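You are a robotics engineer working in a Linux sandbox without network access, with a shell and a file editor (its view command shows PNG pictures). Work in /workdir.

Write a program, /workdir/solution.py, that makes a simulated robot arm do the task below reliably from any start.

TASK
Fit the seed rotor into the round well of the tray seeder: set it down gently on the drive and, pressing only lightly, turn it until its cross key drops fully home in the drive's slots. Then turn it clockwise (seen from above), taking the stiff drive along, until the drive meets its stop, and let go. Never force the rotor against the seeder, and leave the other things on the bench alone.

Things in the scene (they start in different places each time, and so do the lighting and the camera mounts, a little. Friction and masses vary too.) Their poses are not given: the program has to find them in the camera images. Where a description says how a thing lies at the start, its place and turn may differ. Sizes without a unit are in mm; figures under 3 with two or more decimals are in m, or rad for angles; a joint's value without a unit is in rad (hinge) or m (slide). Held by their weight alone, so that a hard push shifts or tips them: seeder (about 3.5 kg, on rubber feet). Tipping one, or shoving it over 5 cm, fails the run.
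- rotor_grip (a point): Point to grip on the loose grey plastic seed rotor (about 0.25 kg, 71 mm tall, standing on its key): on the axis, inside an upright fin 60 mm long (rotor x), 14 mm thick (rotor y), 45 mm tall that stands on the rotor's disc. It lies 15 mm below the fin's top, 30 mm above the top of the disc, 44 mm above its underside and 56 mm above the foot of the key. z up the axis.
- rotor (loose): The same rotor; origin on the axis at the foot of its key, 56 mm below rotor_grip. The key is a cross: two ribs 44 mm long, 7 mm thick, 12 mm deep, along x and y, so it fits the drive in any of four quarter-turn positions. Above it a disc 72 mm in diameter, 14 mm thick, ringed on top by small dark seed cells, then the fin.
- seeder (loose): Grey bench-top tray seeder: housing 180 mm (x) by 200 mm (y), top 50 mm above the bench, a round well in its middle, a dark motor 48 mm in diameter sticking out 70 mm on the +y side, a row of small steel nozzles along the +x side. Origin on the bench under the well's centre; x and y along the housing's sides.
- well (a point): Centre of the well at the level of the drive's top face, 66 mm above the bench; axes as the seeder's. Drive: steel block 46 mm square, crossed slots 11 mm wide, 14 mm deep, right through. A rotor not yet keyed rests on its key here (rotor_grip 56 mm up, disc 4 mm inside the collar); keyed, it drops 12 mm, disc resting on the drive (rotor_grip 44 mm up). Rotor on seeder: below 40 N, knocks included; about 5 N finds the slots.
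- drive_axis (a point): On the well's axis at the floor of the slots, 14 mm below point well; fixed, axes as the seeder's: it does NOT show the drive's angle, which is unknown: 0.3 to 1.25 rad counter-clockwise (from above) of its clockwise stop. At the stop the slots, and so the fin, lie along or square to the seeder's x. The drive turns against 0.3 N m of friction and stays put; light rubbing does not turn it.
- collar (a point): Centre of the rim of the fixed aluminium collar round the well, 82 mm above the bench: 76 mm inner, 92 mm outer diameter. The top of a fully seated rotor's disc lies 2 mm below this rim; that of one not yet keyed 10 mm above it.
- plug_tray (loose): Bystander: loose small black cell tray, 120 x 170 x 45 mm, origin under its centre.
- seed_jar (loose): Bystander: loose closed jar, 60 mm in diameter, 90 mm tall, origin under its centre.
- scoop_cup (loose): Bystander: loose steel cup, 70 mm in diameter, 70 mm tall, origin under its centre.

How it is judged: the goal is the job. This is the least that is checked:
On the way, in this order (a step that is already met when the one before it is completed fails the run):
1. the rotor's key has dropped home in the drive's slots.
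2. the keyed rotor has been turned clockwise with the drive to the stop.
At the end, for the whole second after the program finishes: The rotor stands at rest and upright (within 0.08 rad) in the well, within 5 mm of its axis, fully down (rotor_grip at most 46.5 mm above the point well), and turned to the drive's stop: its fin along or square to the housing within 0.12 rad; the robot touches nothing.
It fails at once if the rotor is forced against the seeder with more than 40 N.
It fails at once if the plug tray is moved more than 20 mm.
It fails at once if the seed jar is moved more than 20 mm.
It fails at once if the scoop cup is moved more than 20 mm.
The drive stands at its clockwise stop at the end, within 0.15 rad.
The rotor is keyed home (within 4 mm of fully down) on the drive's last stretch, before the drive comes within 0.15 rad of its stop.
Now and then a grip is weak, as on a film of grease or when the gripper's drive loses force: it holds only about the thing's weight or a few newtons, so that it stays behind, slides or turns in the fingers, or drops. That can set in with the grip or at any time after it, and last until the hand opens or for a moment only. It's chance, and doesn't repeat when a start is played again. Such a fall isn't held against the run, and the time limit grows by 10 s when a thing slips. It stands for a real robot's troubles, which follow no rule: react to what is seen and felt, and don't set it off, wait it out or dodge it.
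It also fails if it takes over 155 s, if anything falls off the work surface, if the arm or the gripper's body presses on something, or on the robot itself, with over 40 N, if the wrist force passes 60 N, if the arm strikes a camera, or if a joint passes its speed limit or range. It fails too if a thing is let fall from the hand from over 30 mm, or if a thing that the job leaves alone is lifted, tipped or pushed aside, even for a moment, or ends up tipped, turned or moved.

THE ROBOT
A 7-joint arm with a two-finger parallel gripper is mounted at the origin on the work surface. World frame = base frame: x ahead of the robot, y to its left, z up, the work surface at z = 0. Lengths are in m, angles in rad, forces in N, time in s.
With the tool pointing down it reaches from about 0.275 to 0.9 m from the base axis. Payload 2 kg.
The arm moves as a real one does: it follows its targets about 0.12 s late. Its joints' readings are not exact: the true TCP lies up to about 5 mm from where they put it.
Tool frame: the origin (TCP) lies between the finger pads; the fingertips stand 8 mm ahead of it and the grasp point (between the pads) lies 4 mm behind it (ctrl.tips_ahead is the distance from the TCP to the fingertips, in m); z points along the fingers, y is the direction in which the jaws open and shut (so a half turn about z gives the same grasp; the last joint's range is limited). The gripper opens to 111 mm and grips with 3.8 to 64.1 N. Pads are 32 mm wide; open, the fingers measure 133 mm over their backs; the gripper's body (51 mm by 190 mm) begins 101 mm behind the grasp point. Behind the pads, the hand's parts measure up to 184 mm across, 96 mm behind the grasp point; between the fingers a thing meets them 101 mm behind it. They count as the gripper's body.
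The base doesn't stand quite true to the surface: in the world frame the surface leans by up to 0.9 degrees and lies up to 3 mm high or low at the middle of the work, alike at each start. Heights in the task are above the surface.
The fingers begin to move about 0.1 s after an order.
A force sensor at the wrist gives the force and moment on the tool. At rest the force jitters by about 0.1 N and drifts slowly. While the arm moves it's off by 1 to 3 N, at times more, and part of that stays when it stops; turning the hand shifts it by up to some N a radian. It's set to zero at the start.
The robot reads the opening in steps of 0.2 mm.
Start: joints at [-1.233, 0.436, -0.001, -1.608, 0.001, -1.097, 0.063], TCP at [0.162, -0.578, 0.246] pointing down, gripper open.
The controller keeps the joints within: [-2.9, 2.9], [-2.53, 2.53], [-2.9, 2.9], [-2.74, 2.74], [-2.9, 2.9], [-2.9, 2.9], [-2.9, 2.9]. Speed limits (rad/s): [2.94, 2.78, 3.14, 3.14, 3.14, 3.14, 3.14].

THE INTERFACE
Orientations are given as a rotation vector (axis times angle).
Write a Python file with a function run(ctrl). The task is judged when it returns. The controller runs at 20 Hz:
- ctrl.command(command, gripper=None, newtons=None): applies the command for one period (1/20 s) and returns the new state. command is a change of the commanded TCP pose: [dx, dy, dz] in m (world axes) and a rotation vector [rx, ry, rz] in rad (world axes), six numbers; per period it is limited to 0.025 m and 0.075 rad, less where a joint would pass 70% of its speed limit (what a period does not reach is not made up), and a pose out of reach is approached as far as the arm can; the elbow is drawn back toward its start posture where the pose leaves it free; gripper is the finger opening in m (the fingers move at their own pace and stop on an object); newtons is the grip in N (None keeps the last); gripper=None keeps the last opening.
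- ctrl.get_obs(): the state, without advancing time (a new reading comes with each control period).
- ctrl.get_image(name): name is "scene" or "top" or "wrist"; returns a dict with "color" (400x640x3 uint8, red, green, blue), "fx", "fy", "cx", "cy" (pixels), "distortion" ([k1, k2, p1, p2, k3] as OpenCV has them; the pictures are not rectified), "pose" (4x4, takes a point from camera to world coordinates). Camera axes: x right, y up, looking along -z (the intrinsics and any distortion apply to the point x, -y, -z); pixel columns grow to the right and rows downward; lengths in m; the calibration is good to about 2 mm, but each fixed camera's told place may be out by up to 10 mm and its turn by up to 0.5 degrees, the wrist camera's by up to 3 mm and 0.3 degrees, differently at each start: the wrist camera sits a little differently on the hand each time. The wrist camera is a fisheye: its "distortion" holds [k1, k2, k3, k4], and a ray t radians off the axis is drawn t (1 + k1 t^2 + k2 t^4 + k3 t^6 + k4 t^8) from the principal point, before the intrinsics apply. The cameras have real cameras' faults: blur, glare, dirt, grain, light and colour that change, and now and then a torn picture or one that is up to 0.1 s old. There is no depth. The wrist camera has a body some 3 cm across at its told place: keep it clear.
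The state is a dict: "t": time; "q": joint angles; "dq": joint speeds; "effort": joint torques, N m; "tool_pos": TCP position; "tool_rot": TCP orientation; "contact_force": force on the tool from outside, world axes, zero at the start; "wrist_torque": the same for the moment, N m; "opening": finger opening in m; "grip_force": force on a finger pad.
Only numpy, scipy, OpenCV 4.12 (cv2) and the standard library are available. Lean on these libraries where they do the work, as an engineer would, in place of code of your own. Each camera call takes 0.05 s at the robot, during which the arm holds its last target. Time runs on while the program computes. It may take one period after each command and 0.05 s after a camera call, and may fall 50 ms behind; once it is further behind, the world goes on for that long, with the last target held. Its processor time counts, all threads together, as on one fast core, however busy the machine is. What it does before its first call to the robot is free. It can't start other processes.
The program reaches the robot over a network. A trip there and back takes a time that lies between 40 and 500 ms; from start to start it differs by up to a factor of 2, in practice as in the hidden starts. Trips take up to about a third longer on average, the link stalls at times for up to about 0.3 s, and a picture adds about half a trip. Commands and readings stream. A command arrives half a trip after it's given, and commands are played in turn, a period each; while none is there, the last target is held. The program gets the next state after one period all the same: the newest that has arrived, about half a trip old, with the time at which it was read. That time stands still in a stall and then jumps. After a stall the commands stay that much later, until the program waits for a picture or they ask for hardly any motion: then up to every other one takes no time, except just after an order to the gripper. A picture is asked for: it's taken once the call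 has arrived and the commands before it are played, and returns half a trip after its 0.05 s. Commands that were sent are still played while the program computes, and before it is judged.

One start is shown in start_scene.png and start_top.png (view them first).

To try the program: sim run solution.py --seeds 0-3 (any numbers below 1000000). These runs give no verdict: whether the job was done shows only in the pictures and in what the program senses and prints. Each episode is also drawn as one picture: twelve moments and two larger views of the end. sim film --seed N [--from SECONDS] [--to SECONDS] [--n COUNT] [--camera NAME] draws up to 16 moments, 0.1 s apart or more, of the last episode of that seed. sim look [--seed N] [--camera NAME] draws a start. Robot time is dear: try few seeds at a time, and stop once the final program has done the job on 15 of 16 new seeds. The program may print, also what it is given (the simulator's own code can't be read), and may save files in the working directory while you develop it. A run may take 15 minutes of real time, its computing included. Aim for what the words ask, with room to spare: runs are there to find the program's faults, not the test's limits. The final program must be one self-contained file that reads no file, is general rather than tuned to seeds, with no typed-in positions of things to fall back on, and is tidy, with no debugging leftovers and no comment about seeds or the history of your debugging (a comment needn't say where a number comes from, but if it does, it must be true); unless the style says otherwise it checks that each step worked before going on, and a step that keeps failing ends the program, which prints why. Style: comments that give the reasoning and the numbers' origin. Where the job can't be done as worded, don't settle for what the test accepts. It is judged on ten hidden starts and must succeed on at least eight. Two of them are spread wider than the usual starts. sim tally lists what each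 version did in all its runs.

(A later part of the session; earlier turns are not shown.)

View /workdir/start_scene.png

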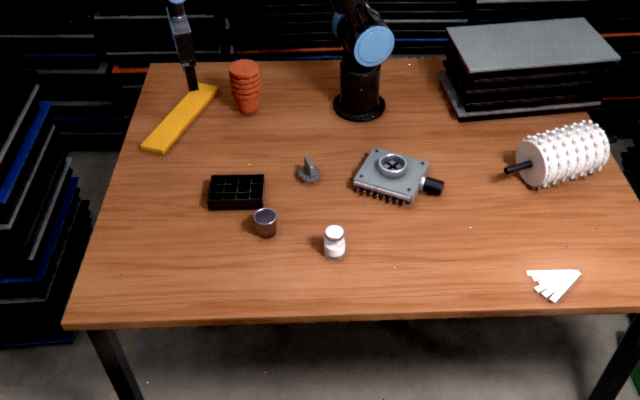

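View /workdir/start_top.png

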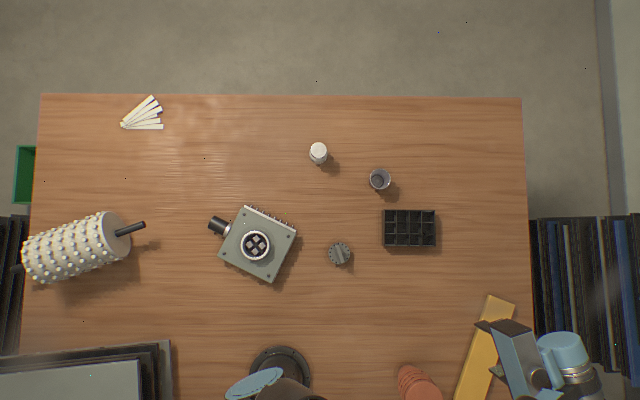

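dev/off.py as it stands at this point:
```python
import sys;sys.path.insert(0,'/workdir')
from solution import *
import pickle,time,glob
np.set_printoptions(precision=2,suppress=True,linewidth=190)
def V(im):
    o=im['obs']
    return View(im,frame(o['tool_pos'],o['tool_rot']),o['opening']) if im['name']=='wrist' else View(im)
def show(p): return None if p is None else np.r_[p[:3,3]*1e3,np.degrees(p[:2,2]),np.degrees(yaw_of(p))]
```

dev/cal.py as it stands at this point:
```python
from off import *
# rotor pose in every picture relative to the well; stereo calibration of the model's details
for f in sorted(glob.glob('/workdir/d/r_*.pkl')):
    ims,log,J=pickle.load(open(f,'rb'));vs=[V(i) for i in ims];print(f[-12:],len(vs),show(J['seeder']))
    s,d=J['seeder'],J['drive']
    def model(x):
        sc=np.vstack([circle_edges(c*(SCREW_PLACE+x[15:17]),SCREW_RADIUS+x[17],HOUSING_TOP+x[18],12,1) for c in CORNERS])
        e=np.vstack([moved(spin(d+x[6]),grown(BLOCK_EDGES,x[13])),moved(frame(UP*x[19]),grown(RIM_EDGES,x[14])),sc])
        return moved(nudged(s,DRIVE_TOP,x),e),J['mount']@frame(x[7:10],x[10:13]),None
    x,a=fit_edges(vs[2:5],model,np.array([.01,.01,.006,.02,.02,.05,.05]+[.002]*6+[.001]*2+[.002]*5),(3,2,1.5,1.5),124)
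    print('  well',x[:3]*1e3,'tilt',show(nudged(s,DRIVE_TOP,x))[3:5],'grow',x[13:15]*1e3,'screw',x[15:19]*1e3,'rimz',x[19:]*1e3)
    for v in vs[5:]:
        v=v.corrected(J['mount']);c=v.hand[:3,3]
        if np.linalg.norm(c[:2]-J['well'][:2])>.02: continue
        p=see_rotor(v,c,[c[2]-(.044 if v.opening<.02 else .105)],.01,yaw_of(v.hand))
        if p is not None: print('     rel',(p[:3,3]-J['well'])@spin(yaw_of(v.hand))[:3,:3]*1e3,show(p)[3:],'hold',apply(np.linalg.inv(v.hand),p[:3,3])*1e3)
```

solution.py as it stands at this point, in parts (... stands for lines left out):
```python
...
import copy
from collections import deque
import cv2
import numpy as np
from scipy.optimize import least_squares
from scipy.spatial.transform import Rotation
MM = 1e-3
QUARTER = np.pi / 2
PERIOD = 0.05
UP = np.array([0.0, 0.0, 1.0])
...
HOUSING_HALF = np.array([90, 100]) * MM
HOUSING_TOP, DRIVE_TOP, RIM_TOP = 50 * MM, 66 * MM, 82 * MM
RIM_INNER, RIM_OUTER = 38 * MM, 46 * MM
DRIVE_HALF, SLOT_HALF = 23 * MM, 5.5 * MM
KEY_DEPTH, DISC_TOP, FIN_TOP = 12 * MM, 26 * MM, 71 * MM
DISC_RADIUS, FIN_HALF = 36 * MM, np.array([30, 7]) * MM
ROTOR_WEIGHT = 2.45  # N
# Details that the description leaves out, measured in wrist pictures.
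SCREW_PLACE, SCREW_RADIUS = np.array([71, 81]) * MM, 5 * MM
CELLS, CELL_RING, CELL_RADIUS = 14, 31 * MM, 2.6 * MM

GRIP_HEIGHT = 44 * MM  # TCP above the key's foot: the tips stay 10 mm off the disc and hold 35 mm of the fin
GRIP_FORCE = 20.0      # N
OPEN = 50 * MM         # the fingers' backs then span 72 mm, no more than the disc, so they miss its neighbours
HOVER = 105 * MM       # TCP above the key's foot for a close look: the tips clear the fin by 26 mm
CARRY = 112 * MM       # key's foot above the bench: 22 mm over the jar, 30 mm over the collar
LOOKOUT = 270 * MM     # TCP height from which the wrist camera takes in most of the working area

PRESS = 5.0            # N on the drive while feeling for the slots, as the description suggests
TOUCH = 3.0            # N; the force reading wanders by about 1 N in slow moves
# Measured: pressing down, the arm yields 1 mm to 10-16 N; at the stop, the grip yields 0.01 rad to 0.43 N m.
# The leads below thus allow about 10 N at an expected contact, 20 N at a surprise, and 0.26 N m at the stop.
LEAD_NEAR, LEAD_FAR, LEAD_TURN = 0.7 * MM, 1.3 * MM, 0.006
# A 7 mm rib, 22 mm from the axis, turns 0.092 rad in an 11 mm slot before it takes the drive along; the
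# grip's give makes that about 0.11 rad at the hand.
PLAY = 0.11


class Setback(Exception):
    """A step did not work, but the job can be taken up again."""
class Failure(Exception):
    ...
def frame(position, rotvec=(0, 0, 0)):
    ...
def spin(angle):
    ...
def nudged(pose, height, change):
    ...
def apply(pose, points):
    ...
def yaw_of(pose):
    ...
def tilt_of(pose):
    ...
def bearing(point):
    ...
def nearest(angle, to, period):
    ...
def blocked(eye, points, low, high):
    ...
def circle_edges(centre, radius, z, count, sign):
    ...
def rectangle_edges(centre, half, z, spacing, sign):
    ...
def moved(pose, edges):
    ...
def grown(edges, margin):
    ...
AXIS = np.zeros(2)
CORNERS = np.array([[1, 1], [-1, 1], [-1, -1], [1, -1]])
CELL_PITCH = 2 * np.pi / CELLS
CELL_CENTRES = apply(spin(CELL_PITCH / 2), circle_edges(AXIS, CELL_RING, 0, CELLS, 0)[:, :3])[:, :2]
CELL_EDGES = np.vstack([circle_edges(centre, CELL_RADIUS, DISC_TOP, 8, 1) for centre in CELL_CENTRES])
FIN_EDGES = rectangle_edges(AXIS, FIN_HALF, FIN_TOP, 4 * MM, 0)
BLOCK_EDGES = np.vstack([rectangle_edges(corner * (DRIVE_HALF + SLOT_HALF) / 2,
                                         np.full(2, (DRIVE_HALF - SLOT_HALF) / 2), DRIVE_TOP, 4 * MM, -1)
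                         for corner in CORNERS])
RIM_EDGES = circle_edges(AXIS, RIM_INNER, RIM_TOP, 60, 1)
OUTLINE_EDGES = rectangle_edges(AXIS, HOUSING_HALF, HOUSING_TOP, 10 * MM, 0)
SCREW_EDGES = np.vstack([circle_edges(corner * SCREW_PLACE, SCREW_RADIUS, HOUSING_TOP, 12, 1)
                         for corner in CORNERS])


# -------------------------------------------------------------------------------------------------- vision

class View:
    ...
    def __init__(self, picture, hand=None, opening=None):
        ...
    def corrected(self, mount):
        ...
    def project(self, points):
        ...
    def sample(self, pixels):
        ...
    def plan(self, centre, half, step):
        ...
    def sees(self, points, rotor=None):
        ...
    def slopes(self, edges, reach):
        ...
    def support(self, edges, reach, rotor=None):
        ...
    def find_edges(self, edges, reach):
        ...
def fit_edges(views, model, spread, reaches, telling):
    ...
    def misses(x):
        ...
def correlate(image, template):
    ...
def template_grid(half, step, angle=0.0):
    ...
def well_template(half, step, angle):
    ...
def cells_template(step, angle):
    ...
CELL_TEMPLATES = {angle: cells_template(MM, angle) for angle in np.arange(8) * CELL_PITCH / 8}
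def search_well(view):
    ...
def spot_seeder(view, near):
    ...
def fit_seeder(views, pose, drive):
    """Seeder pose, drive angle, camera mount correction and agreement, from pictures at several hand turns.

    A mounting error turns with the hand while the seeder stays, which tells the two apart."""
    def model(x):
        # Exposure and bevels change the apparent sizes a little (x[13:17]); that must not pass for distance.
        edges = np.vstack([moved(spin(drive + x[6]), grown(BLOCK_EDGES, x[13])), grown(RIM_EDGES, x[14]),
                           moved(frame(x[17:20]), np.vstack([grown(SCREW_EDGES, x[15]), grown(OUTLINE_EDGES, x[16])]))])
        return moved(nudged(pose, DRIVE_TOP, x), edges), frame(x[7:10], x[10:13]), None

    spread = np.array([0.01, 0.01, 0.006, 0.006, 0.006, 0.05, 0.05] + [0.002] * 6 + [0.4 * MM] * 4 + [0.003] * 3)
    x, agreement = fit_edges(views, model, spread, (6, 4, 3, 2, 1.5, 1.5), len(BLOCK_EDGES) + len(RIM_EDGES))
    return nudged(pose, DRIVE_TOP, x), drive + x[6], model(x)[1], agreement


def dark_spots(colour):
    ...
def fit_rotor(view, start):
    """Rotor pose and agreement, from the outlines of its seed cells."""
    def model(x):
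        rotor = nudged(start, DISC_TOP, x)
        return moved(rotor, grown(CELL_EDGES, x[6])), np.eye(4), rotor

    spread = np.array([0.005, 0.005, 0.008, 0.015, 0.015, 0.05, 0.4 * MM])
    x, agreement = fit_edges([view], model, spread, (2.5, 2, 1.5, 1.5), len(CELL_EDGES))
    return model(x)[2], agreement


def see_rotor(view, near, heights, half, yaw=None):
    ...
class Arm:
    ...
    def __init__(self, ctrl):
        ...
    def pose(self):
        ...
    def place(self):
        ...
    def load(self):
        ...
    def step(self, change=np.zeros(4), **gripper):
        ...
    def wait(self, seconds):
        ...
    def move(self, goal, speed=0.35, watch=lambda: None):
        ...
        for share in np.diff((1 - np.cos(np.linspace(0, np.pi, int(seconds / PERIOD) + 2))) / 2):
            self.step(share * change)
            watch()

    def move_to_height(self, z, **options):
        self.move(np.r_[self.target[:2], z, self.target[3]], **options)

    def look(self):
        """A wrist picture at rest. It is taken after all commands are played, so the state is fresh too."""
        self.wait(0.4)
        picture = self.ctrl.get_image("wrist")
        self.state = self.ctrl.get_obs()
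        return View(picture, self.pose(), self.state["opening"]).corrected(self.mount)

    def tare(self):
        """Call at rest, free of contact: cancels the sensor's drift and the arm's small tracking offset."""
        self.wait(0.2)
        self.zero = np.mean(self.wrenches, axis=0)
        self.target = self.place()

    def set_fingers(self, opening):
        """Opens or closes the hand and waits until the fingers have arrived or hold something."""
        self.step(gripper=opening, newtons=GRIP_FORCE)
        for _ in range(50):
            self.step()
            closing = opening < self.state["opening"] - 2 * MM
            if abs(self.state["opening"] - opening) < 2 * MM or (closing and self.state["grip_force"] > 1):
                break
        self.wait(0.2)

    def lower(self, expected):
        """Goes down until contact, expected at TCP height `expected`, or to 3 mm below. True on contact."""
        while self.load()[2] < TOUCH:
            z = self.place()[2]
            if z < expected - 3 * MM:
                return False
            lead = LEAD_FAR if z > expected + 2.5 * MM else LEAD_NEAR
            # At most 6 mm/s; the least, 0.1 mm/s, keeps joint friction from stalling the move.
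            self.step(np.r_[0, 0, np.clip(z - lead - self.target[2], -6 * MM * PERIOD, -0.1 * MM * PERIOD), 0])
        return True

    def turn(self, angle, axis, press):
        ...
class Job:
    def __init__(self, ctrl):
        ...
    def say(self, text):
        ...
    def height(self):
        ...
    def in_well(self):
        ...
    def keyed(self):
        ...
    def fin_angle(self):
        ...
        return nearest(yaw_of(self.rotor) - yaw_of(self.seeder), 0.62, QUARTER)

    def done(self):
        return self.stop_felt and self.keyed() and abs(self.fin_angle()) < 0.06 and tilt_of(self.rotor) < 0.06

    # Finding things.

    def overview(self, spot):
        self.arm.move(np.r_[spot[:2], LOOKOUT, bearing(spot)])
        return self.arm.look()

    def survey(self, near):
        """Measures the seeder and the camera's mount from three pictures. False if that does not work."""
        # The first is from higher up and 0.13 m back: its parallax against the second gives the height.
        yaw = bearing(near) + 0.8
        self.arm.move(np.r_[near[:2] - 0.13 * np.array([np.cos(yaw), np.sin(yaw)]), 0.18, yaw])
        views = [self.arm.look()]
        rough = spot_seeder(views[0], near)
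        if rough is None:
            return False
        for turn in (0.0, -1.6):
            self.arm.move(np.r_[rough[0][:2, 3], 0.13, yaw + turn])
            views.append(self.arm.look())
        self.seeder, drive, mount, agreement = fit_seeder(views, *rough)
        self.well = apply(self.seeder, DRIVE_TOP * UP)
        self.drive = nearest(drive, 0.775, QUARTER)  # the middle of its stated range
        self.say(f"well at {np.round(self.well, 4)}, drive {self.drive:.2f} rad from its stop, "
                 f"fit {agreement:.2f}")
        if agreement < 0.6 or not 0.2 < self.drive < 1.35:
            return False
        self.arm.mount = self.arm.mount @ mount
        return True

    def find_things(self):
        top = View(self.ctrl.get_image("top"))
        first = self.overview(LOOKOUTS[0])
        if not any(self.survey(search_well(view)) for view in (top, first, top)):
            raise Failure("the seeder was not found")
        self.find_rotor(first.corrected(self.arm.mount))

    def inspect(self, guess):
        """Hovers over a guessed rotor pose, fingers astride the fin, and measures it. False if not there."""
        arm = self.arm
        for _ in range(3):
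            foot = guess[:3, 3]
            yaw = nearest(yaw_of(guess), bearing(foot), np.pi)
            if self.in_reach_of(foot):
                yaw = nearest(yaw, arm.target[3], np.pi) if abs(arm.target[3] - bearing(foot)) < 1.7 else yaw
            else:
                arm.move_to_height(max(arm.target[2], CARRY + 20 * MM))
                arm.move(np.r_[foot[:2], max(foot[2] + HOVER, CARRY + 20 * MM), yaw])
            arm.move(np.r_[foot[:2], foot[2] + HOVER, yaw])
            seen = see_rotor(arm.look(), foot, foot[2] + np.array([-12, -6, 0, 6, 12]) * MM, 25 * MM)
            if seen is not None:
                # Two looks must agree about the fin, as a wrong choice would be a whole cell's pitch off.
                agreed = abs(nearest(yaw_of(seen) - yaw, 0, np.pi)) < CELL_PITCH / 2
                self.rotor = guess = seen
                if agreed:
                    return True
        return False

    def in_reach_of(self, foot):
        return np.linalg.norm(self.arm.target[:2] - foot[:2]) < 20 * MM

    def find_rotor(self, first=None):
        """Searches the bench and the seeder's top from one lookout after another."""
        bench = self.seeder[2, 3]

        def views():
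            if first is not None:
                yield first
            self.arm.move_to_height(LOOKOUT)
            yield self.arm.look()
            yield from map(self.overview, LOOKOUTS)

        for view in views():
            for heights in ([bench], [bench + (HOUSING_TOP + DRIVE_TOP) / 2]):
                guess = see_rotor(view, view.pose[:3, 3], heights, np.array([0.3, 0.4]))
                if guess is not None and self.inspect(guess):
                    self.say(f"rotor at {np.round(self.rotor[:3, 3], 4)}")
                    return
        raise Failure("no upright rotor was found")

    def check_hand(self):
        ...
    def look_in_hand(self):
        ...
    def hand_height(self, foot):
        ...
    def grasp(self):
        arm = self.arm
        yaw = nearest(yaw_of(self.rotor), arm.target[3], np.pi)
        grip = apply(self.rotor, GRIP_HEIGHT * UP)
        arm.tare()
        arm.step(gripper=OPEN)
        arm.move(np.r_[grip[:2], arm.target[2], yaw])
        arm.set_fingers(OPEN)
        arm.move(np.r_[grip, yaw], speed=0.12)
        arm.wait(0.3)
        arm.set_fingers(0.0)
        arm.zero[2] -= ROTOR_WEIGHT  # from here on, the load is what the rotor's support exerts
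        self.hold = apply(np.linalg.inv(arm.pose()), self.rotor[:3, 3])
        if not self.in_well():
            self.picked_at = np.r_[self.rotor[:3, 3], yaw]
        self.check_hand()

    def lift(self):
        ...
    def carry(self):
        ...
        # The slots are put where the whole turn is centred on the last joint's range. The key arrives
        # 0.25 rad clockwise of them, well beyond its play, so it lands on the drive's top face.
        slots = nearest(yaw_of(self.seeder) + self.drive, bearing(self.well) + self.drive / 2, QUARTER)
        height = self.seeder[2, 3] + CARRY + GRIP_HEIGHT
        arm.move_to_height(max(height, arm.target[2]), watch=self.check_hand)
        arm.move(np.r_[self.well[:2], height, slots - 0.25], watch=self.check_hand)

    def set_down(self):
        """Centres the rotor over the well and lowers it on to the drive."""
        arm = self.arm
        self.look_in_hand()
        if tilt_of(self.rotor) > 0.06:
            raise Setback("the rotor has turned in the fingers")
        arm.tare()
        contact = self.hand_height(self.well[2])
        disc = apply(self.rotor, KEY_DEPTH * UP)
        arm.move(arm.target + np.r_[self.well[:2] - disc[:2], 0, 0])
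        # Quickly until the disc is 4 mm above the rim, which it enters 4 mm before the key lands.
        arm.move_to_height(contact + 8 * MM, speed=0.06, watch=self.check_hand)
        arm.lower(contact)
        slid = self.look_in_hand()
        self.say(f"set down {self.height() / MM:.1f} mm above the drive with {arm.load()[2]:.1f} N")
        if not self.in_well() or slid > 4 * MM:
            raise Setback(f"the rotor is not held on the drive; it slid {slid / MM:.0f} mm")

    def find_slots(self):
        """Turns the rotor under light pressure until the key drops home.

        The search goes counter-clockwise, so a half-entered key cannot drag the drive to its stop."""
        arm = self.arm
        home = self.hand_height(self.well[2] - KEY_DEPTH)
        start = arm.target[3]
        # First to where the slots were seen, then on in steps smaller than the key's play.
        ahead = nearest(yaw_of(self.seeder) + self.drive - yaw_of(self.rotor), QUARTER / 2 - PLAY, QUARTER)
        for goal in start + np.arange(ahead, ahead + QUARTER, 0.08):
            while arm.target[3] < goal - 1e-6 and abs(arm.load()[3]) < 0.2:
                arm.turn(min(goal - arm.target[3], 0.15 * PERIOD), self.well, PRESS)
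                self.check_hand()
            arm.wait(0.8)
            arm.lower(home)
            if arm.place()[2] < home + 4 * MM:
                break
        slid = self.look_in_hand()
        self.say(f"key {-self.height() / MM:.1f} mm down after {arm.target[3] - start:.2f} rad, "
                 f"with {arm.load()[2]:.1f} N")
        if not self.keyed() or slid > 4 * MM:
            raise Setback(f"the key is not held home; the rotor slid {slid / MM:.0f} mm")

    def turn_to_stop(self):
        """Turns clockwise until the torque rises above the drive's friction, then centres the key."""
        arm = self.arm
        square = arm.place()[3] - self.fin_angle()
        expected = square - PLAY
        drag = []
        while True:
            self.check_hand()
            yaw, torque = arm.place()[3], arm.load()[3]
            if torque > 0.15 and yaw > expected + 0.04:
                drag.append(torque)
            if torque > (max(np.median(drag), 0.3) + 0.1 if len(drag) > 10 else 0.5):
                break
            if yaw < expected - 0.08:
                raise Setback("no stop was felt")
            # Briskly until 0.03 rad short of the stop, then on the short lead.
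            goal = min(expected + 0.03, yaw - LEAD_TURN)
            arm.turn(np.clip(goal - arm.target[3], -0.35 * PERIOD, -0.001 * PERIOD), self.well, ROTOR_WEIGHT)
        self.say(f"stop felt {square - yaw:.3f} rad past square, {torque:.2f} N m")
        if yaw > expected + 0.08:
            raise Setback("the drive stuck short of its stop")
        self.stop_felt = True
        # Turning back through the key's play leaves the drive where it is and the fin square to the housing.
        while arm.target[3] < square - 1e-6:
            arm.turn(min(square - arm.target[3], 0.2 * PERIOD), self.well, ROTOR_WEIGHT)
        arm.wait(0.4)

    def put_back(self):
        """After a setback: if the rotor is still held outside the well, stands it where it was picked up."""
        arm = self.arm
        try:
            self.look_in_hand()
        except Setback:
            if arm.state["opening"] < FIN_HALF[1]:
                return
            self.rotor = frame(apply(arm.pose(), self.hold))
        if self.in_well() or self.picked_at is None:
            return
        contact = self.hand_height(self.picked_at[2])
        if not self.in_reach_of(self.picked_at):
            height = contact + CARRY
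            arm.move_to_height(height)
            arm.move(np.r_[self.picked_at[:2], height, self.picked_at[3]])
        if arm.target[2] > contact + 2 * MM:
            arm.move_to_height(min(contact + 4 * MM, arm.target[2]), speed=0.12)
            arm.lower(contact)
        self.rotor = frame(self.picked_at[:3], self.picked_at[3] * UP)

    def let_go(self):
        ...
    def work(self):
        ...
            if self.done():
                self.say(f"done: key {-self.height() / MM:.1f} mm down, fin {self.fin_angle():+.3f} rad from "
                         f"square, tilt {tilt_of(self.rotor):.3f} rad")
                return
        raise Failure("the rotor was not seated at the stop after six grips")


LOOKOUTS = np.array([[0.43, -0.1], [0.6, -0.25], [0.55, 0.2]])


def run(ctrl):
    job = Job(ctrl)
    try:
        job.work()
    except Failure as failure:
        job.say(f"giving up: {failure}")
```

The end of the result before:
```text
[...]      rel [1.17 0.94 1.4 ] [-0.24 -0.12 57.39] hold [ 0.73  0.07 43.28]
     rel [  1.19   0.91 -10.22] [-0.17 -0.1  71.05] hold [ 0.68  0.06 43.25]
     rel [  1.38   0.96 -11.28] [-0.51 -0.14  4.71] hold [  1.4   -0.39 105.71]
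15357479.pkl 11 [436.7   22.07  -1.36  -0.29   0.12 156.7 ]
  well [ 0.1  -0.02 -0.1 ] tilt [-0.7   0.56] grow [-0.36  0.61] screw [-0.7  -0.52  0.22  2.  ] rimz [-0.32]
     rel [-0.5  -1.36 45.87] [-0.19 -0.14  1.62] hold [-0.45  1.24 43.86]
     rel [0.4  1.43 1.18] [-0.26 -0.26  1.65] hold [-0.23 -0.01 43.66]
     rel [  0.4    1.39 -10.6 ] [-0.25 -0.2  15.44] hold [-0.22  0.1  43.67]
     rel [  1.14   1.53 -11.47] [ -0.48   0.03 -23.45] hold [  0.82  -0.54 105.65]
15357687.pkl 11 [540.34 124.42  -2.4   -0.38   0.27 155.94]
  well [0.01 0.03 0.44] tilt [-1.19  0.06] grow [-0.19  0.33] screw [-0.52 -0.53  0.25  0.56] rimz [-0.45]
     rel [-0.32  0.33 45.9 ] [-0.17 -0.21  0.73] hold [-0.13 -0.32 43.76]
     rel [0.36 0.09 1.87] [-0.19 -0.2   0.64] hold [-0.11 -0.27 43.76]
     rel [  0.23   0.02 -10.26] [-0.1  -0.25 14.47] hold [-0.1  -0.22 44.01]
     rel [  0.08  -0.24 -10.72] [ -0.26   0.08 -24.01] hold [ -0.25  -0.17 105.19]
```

```bash
cd /workdir/dev; cat > t6.py <<'E'
from off import *
for f in ('15357479','15357352'):
    ims,log,J=pickle.load(open(f'/workdir/d/r_{f}.pkl','rb'))
    for im in ims[1:]:
        o=im['obs'];k=im['k'];M=np.linalg.inv(frame(o['tool_pos'],o['tool_rot']))@im['pose'];print('%.2f'%o['t'],M[:3,3]*1e3,'dq %.3f'%np.abs(o['dq']).max(),(o['tool_pos']-log[k-1][0][:3])*1e3,(im['pose']@np.linalg.inv(frame([.0831,.0001,-.1886],[2.0811,2.0823,.2748])))[:3,3]*1e3-log[k-1][0][:3]*1e3,log[k-1][2])
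    k=ims[7]['k']
    for l in log[k-8:k+16]: print('%.2f'%l[1]['t'],l[0]*1e3,l[1]['tool_pos']*1e3,l[1]['tool_rot']*1e3,l[2][1])
E
python3 t6.py
```

```text
4.27 [  83.04    1.02 -188.79] dq 0.004 [ 0.   -0.34  0.23] [-0.17 -1.24  0.37] ['find_things', 'overview', 'look', 'wait']
7.08 [  82.92    0.23 -188.64] dq 0.002 [-0.01 -0.2   0.24] [-0.04 -0.39  0.26] ['find_things', '<genexpr>', 'survey', 'look', 'wait']
9.24 [  82.45    0.66 -189.19] dq 0.003 [ 0.22 -0.52  0.58] [ 0.32 -1.3   1.12] ['find_things', '<genexpr>', 'survey', 'look', 'wait']
12.41 [  83.05   -0.03 -188.36] dq 0.001 [ 0.12 -0.6   0.44] [ 0.05 -0.49  0.23] ['find_things', '<genexpr>', 'survey', 'look', 'wait']
15.67 [  83.13   -0.09 -188.27] dq 0.002 [ 0.09 -0.48  0.44] [ 0.13 -0.39  0.13] ['find_things', 'find_rotor', 'inspect', 'look', 'wait']
20.82 [  83.1     0.03 -189.76] dq 0.002 [ 0.21 -0.05  0.08] [ 0.57 -0.1   1.1 ] ['lift', 'look_in_hand', 'look', 'wait']
23.91 [  83.04    1.36 -188.45] dq 0.004 [-0.04 -0.11 -0.27] [-0.15 -1.29 -0.39] ['set_down', 'look_in_hand', 'look', 'wait']
32.93 [  83.12    0.12 -188.55] dq 0.003 [0.16 0.12 0.58] [0.18 0.11 0.53] ['set_down', 'look_in_hand', 'look', 'wait']
44.26 [  83.13    0.12 -188.55] dq 0.002 [0.09 0.21 0.63] [0.12 0.2  0.58] ['find_slots', 'look_in_hand', 'look', 'wait']
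55.72 [  83.11    0.19 -188.4 ] dq 0.006 [-0.12  0.05 -0.22] [-0.2  -0.06 -0.41] ['let_go', 'inspect', 'look', 'wait']
22.67 [436.36  22.21 154.64  18.96] [ 497.52 -110.17  153.33] [3084.22 -595.77   -5.71] look_in_hand
22.72 [436.36  22.21 154.64  18.96] [490.42 -94.93 153.53] [3097.11 -525.55   -5.47] look_in_hand
22.79 [436.36  22.21 154.64  18.96] [480.29 -73.04 154.07] [-3111.86   427.31     5.51] look_in_hand
22.84 [436.36  22.21 154.64  18.96] [475.02 -61.01 154.49] [-3119.37   369.57     3.85] look_in_hand
22.89 [436.36  22.21 154.64  18.96] [469.58 -49.07 154.47] [3126.07 -310.17   -2.17] look_in_hand
23.01 [436.36  22.21 154.64  18.96] [454.92 -19.46 154.08] [3136.94 -170.62   -4.49] look_in_hand
23.06 [436.36  22.21 154.64  18.96] [449.5   -7.93 154.2 ] [-3139.26   116.67     4.47] look_in_hand
23.10 [436.36  22.21 154.64  18.96] [445.66   0.54 154.36] [-3140.38    76.89     3.88] look_in_hand
23.96 [436.36  22.21 154.64  18.96] [436.31  22.11 154.36] [3141.33   29.7    -0.23] tare
24.01 [436.36  22.21 154.64  18.96] [436.31  22.12 154.37] [3141.36   29.68   -0.22] tare
24.06 [436.36  22.21 154.64  18.96] [436.3   22.13 154.36] [3141.37   29.65   -0.23] tare
24.11 [436.36  22.21 154.64  18.96] [436.29  22.13 154.36] [3141.39   29.61   -0.26] tare
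24.15 [436.34  22.26 154.36  18.85] [436.3   22.13 154.37] [3141.39   29.61   -0.23] move
24.20 [436.47  22.61 154.36  18.85] [436.3   22.13 154.37] [3141.4    29.59   -0.23] move
24.24 [436.63  23.05 154.36  18.85] [436.3   22.14 154.36] [3141.41   29.6    -0.22] move
24.30 [436.76  23.4  154.36  18.85] [436.3   22.14 154.36] [3141.42   29.59   -0.25] move
24.33 [436.8   23.53 154.36  18.85] [436.3   22.14 154.36] [3141.43   29.55   -0.23] move
24.38 [436.8   23.53 154.13  18.85] [436.3   22.14 154.36] [3141.42   29.56   -0.24] move_to_height
24.43 [436.8   23.53 153.43  18.85] [436.3   22.14 154.36] [3141.42   29.56   -0.26] move_to_height
24.49 [436.8   23.53 152.3   18.85] [436.32  22.15 154.37] [3141.45   29.5    -0.19] move_to_height
24.54 [436.8   23.53 150.74  18.85] [436.42  22.3  154.43] [-3141.26   -30.1     -0.12] move_to_height
24.59 [436.8   23.53 148.81  18.85] [436.54  22.44 154.58] [-3141.01   -30.31    -0.76] move_to_height
24.64 [436.8   23.53 146.55  18.85] [436.66  22.41 154.8 ] [-3140.98   -30.07    -1.66] move_to_height
24.69 [436.8   23.53 144.02  18.85] [436.71  22.3  154.94] [-3141.11   -29.78    -2.25] move_to_height
4.43 [  83.04    1.02 -188.8 ] dq 0.002 [ 0.   -0.35  0.22] [-0.17 -1.24  0.38] ['find_things', 'overview', 'look', 'wait']
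7.61 [  82.71    0.38 -188.85] dq 0.003 [-0.08 -0.27  0.22] [ 0.04 -0.73  0.45] ['find_things', '<genexpr>', 'survey', 'look', 'wait']
9.91 [  82.25    0.89 -189.3 ] dq 0.004 [ 0.25 -0.47  0.61] [ 0.63 -1.51  1.27] ['find_things', '<genexpr>', 'survey', 'look', 'wait']
13.27 [  83.06    0.01 -188.42] dq 0.002 [ 0.19 -0.63  0.45] [ 0.11 -0.57  0.3 ] ['find_things', '<genexpr>', 'survey', 'look', 'wait']
17.18 [  82.94   -0.07 -188.01] dq 0.002 [-0.04 -0.35  0.28] [-0.47 -0.23 -0.23] ['find_things', 'find_rotor', 'inspect', 'look', 'wait']
22.50 [  83.22    0.18 -189.35] dq 0.001 [ 0.23 -0.12  0.1 ] [ 0.61 -0.19  0.77] ['lift', 'look_in_hand', 'look', 'wait']
26.08 [  82.31    1.2  -188.56] dq 0.002 [ 0.05 -0.23 -0.04] [ 0.42 -1.46 -0.07] ['set_down', 'look_in_hand', 'look', 'wait']
34.03 [  83.12    0.13 -188.56] dq 0.003 [0.18 0.21 0.51] [0.21 0.22 0.47] ['set_down', 'look_in_hand', 'look', 'wait']
45.22 [  83.13    0.12 -188.55] dq 0.002 [0.17 0.28 0.48] [0.19 0.3  0.43] ['find_slots', 'look_in_hand', 'look', 'wait']
57.36 [  83.22   -0.1  -188.78] dq 0.003 [-0.07  0.06 -0.36] [ 0.13  0.25 -0.23] ['let_go', 'inspect', 'look', 'wait']
24.78 [495.14 149.08 156.33 989.92] [522.    -7.61 156.07] [2939.78 1099.44   -1.41] look_in_hand
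24.83 [495.14 149.08 156.33 989.92] [518.6    8.36 155.55] [2925.87 1139.65   -3.8 ] look_in_hand
24.88 [495.14 149.08 156.33 989.92] [515.61  26.22 155.58] [2908.92 1185.01   -3.57] look_in_hand
24.93 [495.14 149.08 156.33 989.92] [513.01  43.93 155.93] [2890.58 1230.09   -1.91] look_in_hand
24.98 [495.14 149.08 156.33 989.92] [510.55  60.52 156.32] [2872.29 1272.25   -0.29] look_in_hand
25.03 [495.14 149.08 156.33 989.92] [508.11  75.75 156.55] [2854.81 1310.79    0.55] look_in_hand
25.08 [495.14 149.08 156.33 989.92] [505.74  89.68 156.62] [2838.42 1345.82    0.77] look_in_hand
25.13 [495.14 149.08 156.33 989.92] [503.55 102.31 156.57] [2823.27 1377.37    0.78] look_in_hand
26.13 [495.14 149.08 156.33 989.92] [495.19 148.85 156.29] [2764.62 1491.83   -0.21] tare
26.18 [495.14 149.08 156.33 989.92] [495.19 148.85 156.29] [2764.6  1491.84   -0.19] tare
26.23 [495.14 149.08 156.33 989.92] [495.19 148.85 156.29] [2764.6  1491.85   -0.22] tare
26.28 [495.14 149.08 156.33 989.92] [495.18 148.86 156.28] [2764.61 1491.87   -0.21] tare
26.33 [495.1  148.95 156.28 989.69] [495.19 148.85 156.29] [2764.61 1491.85   -0.21] move
26.38 [494.9  149.18 156.28 989.69] [495.16 148.9  156.28] [2764.82 1491.76   -0.19] move
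26.43 [494.64 149.48 156.28 989.69] [495.16 148.9  156.28] [-2764.83 -1491.67     0.18] move
26.48 [494.44 149.71 156.28 989.69] [495.15 148.9  156.27] [-2764.83 -1491.7      0.2 ] move
26.58 [494.36 149.8  156.28 989.69] [495.16 148.91 156.28] [-2764.83 -1491.67     0.17] move
26.63 [494.36 149.8  156.07 989.69] [495.16 148.91 156.28] [-2764.82 -1491.68     0.17] move_to_height
26.68 [494.36 149.8  155.42 989.69] [495.15 148.91 156.28] [-2764.82 -1491.69     0.19] move_to_height
26.75 [494.36 149.8  154.37 989.69] [495.15 148.91 156.28] [-2764.77 -1491.8      0.2 ] move_to_height
26.80 [494.36 149.8  152.92 989.69] [495.15 149.07 156.33] [-2764.33 -1492.16    -0.02] move_to_height
26.85 [494.36 149.8  151.12 989.69] [495.21 149.19 156.44] [-2764.19 -1492.03    -0.5 ] move_to_height
26.90 [494.36 149.8  149.   989.69] [495.28 149.14 156.53] [-2764.38 -1491.89    -0.8 ] move_to_height
26.91 [494.36 149.8  146.6  989.69] [495.29 149.12 156.54] [-2764.44 -1491.88    -0.82] move_to_height
```

```bash
cd /workdir; python3 - <<'E'
s=open('solution.py').read()
def rep(a,b):
    global s
    assert s.count(a)==1,(s.count(a),a); s=s.replace(a,b)
def between(a,b,new):
    global s
    i=s.index(a); j=s.index(b,i); s=s[:i]+new+s[j:]
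rep("np.array([71, 81]) * MM, 5 * MM","np.array([70.4, 80.4]) * MM, 5.2 * MM, HOUSING_TOP + 1.4 * MM")
rep("SCREW_PLACE, SCREW_RADIUS =","SCREW_PLACE, SCREW_RADIUS, SCREW_TOP =")
rep("SCREW_RADIUS, HOUSING_TOP, 12, 1)","SCREW_RADIUS, SCREW_TOP, 12, 1)")
rep("14, 31 * MM, 2.6 * MM","14, 31.15 * MM, 2.6 * MM")
rep("LOOKOUT = 270 * MM     # TCP height from which the wrist camera takes in most of the working area\n",
"""TRAVEL = 130 * MM      # least TCP height of the empty hand on its way: the tips pass 32 mm over the jar
LOOKOUT = 270 * MM     # TCP height from which the wrist camera takes in most of the working area
LOOKOUTS = np.array([[0.43, -0.1], [0.6, -0.25], [0.55, 0.2]])  # spread over the reach, to see past the fingers
""")
rep("\n\nLOOKOUTS = np.array([[0.43, -0.1], [0.6, -0.25], [0.55, 0.2]])\n","")
between("# Measured: pressing down","# A 7 mm rib","""# Measured: pressing down, the arm yields 1 mm to 10-16 N; at the stop, the grip yields 0.01 rad to 0.43 N m.
# The leads below thus add about 8 N to an expected contact, 20 N to a surprise, and 0.26 N m to the stop.
LEAD_NEAR, LEAD_FAR, LEAD_TURN = 0.5 * MM, 1.3 * MM, 0.006
""")
between("    def model(x):\n        # Exposure","    x, agreement = fit_edges(views","""    def model(x):
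        # Exposure and bevels change the apparent sizes a little (x[13:17]), which must not pass for distance.
        # The housing's bevelled outline may also shift (x[17:20]): it serves only to give the turn.
        edges = np.vstack([moved(spin(drive + x[6]), grown(BLOCK_EDGES, x[13])), grown(RIM_EDGES, x[14]),
                           grown(SCREW_EDGES, x[15]), moved(frame(x[17:20]), grown(OUTLINE_EDGES, x[16]))])
        return moved(nudged(pose, DRIVE_TOP, x), edges), frame(x[7:10], x[10:13]), None

    # Seeder shift and turn, drive angle, then the mount: about half of its stated 3 mm and 0.3 degrees.
    spread = np.array([0.01, 0.01, 0.006, 0.012, 0.012, 0.05, 0.05] + [0.002] * 6 + [0.4 * MM] * 4 + [0.003] * 3)
""")
between("    def look(self):","    def set_fingers",'''    def over(self, point):
        return np.linalg.norm(self.target[:2] - point[:2]) < 20 * MM

    def settle(self):
        """Waits until the readings show the arm near its target, then for the last millimetres to die away."""
        for _ in range(40):
            miss = self.place() - self.target
            if np.linalg.norm(miss[:3]) < 3 * MM and abs(miss[3]) < 0.03:
                break
            self.step()
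        self.wait(0.5)

    def look(self):
        """A wrist picture at rest. It is taken after all commands are played, so the readings are fresh too."""
        self.settle()
        picture = self.ctrl.get_image("wrist")
        self.wait(0.15)
        return View(picture, self.pose(), self.state["opening"]).corrected(self.mount)

    def tare(self):
        """Call after a look, free of contact: cancels the sensor's drift and the arm's small tracking offset."""
        self.zero = np.mean(self.wrenches, axis=0)
        self.target = self.place()

''')
rep("""            if z < expected - 3 * MM:
                return False
            lead = LEAD_FAR if z > expected + 2.5 * MM else LEAD_NEAR""","""            if z < expected - 3 * MM:
                return False
            lead = LEAD_FAR if z > expected + 2 * MM else LEAD_NEAR""")
rep("""-0.1 * MM * PERIOD), 0])
        return True""","""-0.1 * MM * PERIOD), 0])
        # Take back the lead, but for 0.15 mm that keeps the rotor pressed on lightly.
        self.step(np.r_[0, 0, max(self.place()[2] - 0.15 * MM - self.target[2], 0), 0])
        return True""")
rep("""        if not any(self.survey(search_well(view)) for view in (top, first, top)):
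""","""        if not any(self.survey(search_well(view)) for view in (top, first, top)):
""")
between("    def inspect(self","    def find_rotor",'''    def inspect(self, guess):
        """Hovers over a guessed rotor pose, ready to grip the fin, and measures it. False if it is not there."""
        arm = self.arm
        for _ in range(3):
            foot = guess[:3, 3]
            yaw = nearest(yaw_of(guess), bearing(foot), np.pi)
            if not arm.over(foot):
                arm.move(np.r_[foot[:2], max(foot[2] + HOVER, TRAVEL), yaw])
            arm.move(np.r_[foot[:2], foot[2] + HOVER, yaw])
            seen = see_rotor(arm.look(), foot, foot[2] + np.array([-12, -6, 0, 6, 12]) * MM, 25 * MM)
            if seen is not None:
                self.rotor = guess = seen
                # Two looks must agree about the fin, as a wrong choice would be a whole cell's pitch off.
                if abs(nearest(yaw_of(seen) - yaw, 0, np.pi)) < CELL_PITCH / 2:
                    return True
        return False

''')
rep("""    def overview(self, spot):
""","""    def overview(self, spot):
        self.arm.move_to_height(max(self.arm.target[2], LOOKOUT - 0.05))
""")
rep("""            self.arm.move_to_height(LOOKOUT)
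            yield self.arm.look()
            yield from map(self.overview, LOOKOUTS)""","""            yield from map(self.overview, [self.arm.target, *LOOKOUTS])""")
rep("""        arm.step(gripper=OPEN)
        arm.move(np.r_[grip[:2], arm.target[2], yaw])
        arm.set_fingers(OPEN)
        arm.move(np.r_[grip, yaw], speed=0.12)
        arm.wait(0.3)
""","""        arm.move(np.r_[grip[:2], arm.target[2], yaw])
        arm.set_fingers(OPEN)
        arm.move(np.r_[grip, yaw], speed=0.12)
        arm.settle()
""")
between("    def set_down(self):","    def turn_to_stop",'''    def set_down(self):
        """Centres the rotor over the well and lowers it on to the drive."""
        arm = self.arm
        for _ in range(2):
            self.look_in_hand()
            if tilt_of(self.rotor) > 0.06:
                raise Setback("the rotor has turned in the fingers")
            arm.tare()
            contact = self.hand_height(self.well[2])
            disc = apply(self.rotor, KEY_DEPTH * UP)
            arm.move(arm.target + np.r_[self.well[:2] - disc[:2], 0, 0])
            # Quickly until the disc is 4 mm above the rim, which it enters 4 mm before the key lands.
            arm.move_to_height(contact + 8 * MM, speed=0.06, watch=self.check_hand)
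            arm.lower(contact)
            slid = self.look_in_hand()
            self.say(f"set down {self.height() / MM:.1f} mm above the drive with {arm.load()[2]:.1f} N")
            if self.in_well():
                if slid > 4 * MM:
                    raise Setback(f"the rotor slid {slid / MM:.0f} mm on its way to the drive")
                return
            arm.move_to_height(arm.target[2] + 10 * MM)  # caught on the rim, or a false touch
        raise Setback("the rotor does not enter the collar")

    def turn_back(self, goal, press):
        """Turns counter-clockwise to the yaw `goal`, as long as nothing resists."""
        while self.arm.target[3] < goal - 1e-6:
            self.arm.turn(min(goal - self.arm.target[3], 0.15 * PERIOD), self.well, press)
            self.check_hand()
            if self.arm.load()[3] < -0.2:  # two thirds of what it takes to turn the drive
                raise Setback("the key binds")

    def find_slots(self):
        """Turns the rotor under light pressure until the key drops home.

        The search goes counter-clockwise, so a half-entered key cannot drag the drive to its stop."""
        arm = self.arm
        home = self.hand_height(self.well[2] - KEY_DEPTH)
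        start = arm.target[3]
        # First to where the slots were seen, then on in steps smaller than the key's play.
        ahead = nearest(yaw_of(self.seeder) + self.drive - yaw_of(self.rotor), QUARTER / 2 - PLAY, QUARTER)
        for goal in start + np.arange(ahead, ahead + QUARTER, 0.08):
            self.turn_back(goal, PRESS)
            arm.settle()
            arm.lower(home)
            if arm.place()[2] < home + 2.5 * MM:
                break
        slid = self.look_in_hand()
        self.say(f"key {-self.height() / MM:.1f} mm down after {arm.target[3] - start:.2f} rad, "
                 f"with {arm.load()[2]:.1f} N")
        if not self.keyed() or slid > 4 * MM:
            raise Setback(f"the key is not held home; the rotor slid {slid / MM:.0f} mm")

''')
rep("""        while arm.target[3] < square - 1e-6:
            arm.turn(min(square - arm.target[3], 0.2 * PERIOD), self.well, ROTOR_WEIGHT)
        arm.wait(0.4)
""","""        self.turn_back(square, ROTOR_WEIGHT)
        arm.settle()
""")
rep("if not self.in_reach_of(self.picked_at):","if not arm.over(self.picked_at):")
rep("""        self.say(f"well at {np.round(self.well, 4)}, drive""","""        self.say(f"well at {np.round(self.well / MM)} mm, drive""")
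rep("""{np.round(self.rotor[:3, 3], 4)}\"""","""{np.round(self.rotor[:3, 3] / MM)} mm\"""")
open('solution.py','w').write(s)
E
mkdir d/old; mv d/r_* d/old; cat solution.py dev/rec.py > dev/recsol.py; sim run dev/recsol.py --seeds 5-8; cd dev; python3 cal.py
```

```text
seed 5: ran (73.62 s, 0.23 s of it while the program computed)
  peaks (forces smoothed over 0.04 s; joint_speed as a share of its limit): {'wrist_N': 8.06, 'joint_speed': 0.36}
  printed:
      16.8 s  well at [663. 156.  67.] mm, drive 1.20 rad from its stop, fit 1.00
      21.7 s  rotor at [ 579. -291.    0.] mm
      44.2 s  set down -0.3 mm above the drive with 6.3 N
      57.5 s  key 11.6 mm down after 0.24 rad, with 8.0 N
      65.8 s  stop felt 0.107 rad past square, 0.41 N m
      71.8 s  done: key 12.9 mm down, fin -0.003 rad from square, tilt 0.006 rad
    d/r_15548878.pkl
seed 6: ran (62.2 s, 0.33 s of it while the program computed)
  peaks (forces smoothed over 0.04 s; joint_speed as a share of its limit): {'wrist_N': 14.75, 'joint_speed': 0.37}
  printed:
      15.4 s  well at [475.  85.  67.] mm, drive 0.31 rad from its stop, fit 0.98
      19.7 s  rotor at [ 546. -298.    3.] mm
      38.5 s  set down 0.4 mm above the drive with 8.3 N
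      49.6 s  key 11.8 mm down after 0.24 rad, with 8.1 N
      55.4 s  stop felt 0.109 rad past square, 0.41 N m
      60.5 s  done: key 13.0 mm down, fin +0.002 rad from square, tilt 0.006 rad
    d/r_15548886.pkl
seed 7: ran (63.19 s, 0.33 s of it while the program computed)
  peaks (forces smoothed over 0.04 s; joint_speed as a share of its limit): {'wrist_N': 12.67, 'joint_speed': 0.44}
  printed:
      15.2 s  well at [605. 224.  67.] mm, drive 0.96 rad from its stop, fit 0.96
      19.9 s  rotor at [ 657. -262.    4.] mm
      38.6 s  set down 0.6 mm above the drive with 8.6 N
      49.2 s  key 11.2 mm down after 0.24 rad, with 8.2 N
      56.3 s  stop felt 0.111 rad past square, 0.41 N m
      61.4 s  done: key 12.6 mm down, fin -0.000 rad from square, tilt 0.009 rad
    d/r_15548886.pkl
seed 8: ran (65.9 s, 0.23 s of it while the program computed)
  peaks (forces smoothed over 0.04 s; joint_speed as a share of its limit): {'wrist_N': 12.5, 'joint_speed': 0.35}
  printed:
      15.9 s  well at [527. 203.  66.] mm, drive 0.42 rad from its stop, fit 0.98
      20.5 s  rotor at [ 483. -250.    1.] mm
      41.7 s  set down 0.2 mm above the drive with 6.7 N
      53.5 s  key 11.6 mm down after 0.24 rad, with 7.5 N
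      58.9 s  stop felt 0.107 rad past square, 0.40 N m
      64.1 s  done: key 12.7 mm down, fin -0.004 rad from square, tilt 0.005 rad
    d/r_15548878.pkl
seed 5 drawn, picture: /workdir/pics/film_10_5.png
seed 6 drawn, picture: /workdir/pics/film_10_6.png
seed 7 drawn, picture: /workdir/pics/film_10_7.png
seed 8 drawn, picture: /workdir/pics/film_10_8.png
4 run
15548878.pkl 11 [664.29 155.68   0.64  -0.8    0.45 167.53]
  well [0.01 0.04 0.06] tilt [-0.98  0.46] grow [-0.33  0.7 ] screw [-0.13 -0.18  0.01  1.43] rimz [-0.03]
     rel [ 0.01 -0.02 46.81] [ 0.06 -0.46 42.27] hold [-0.08  0.25 43.07]
     rel [ 0.08  0.1  -0.26] [ 0.08 -0.38 42.24] hold [-0.08 -0.01 43.2 ]
     rel [  0.16   0.02 -11.59] [ 0.05 -0.31 56.11] hold [ 0.05  0.1  42.93]
     rel [  0.49   0.06 -12.79] [ -0.38  -0.11 -12.66] hold [  0.71   0.11 106.06]
15548886.pkl 11 [476.28  84.58   1.25  -0.94   0.26 172.74]
  well [ 0.11 -0.01  0.05] tilt [-1.08  0.11] grow [-0.24  0.4 ] screw [0.12 0.05 0.03 1.23] rimz [-0.3]
     rel [ 0.47 -0.01 46.91] [-0.19 -0.11 -3.15] hold [ 0.41  0.07 42.96]
     rel [-0.01 -0.02  0.37] [-0.2  -0.12 -3.2 ] hold [ 0.48  0.04 42.9 ]
     rel [ -0.06  -0.02 -11.79] [-0.28 -0.12 10.56] hold [ 0.35  0.11 43.14]
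     rel [ -0.15   0.01 -12.9 ] [-0.36 -0.08 -7.13] hold [  0.45  -0.06 105.89]
```

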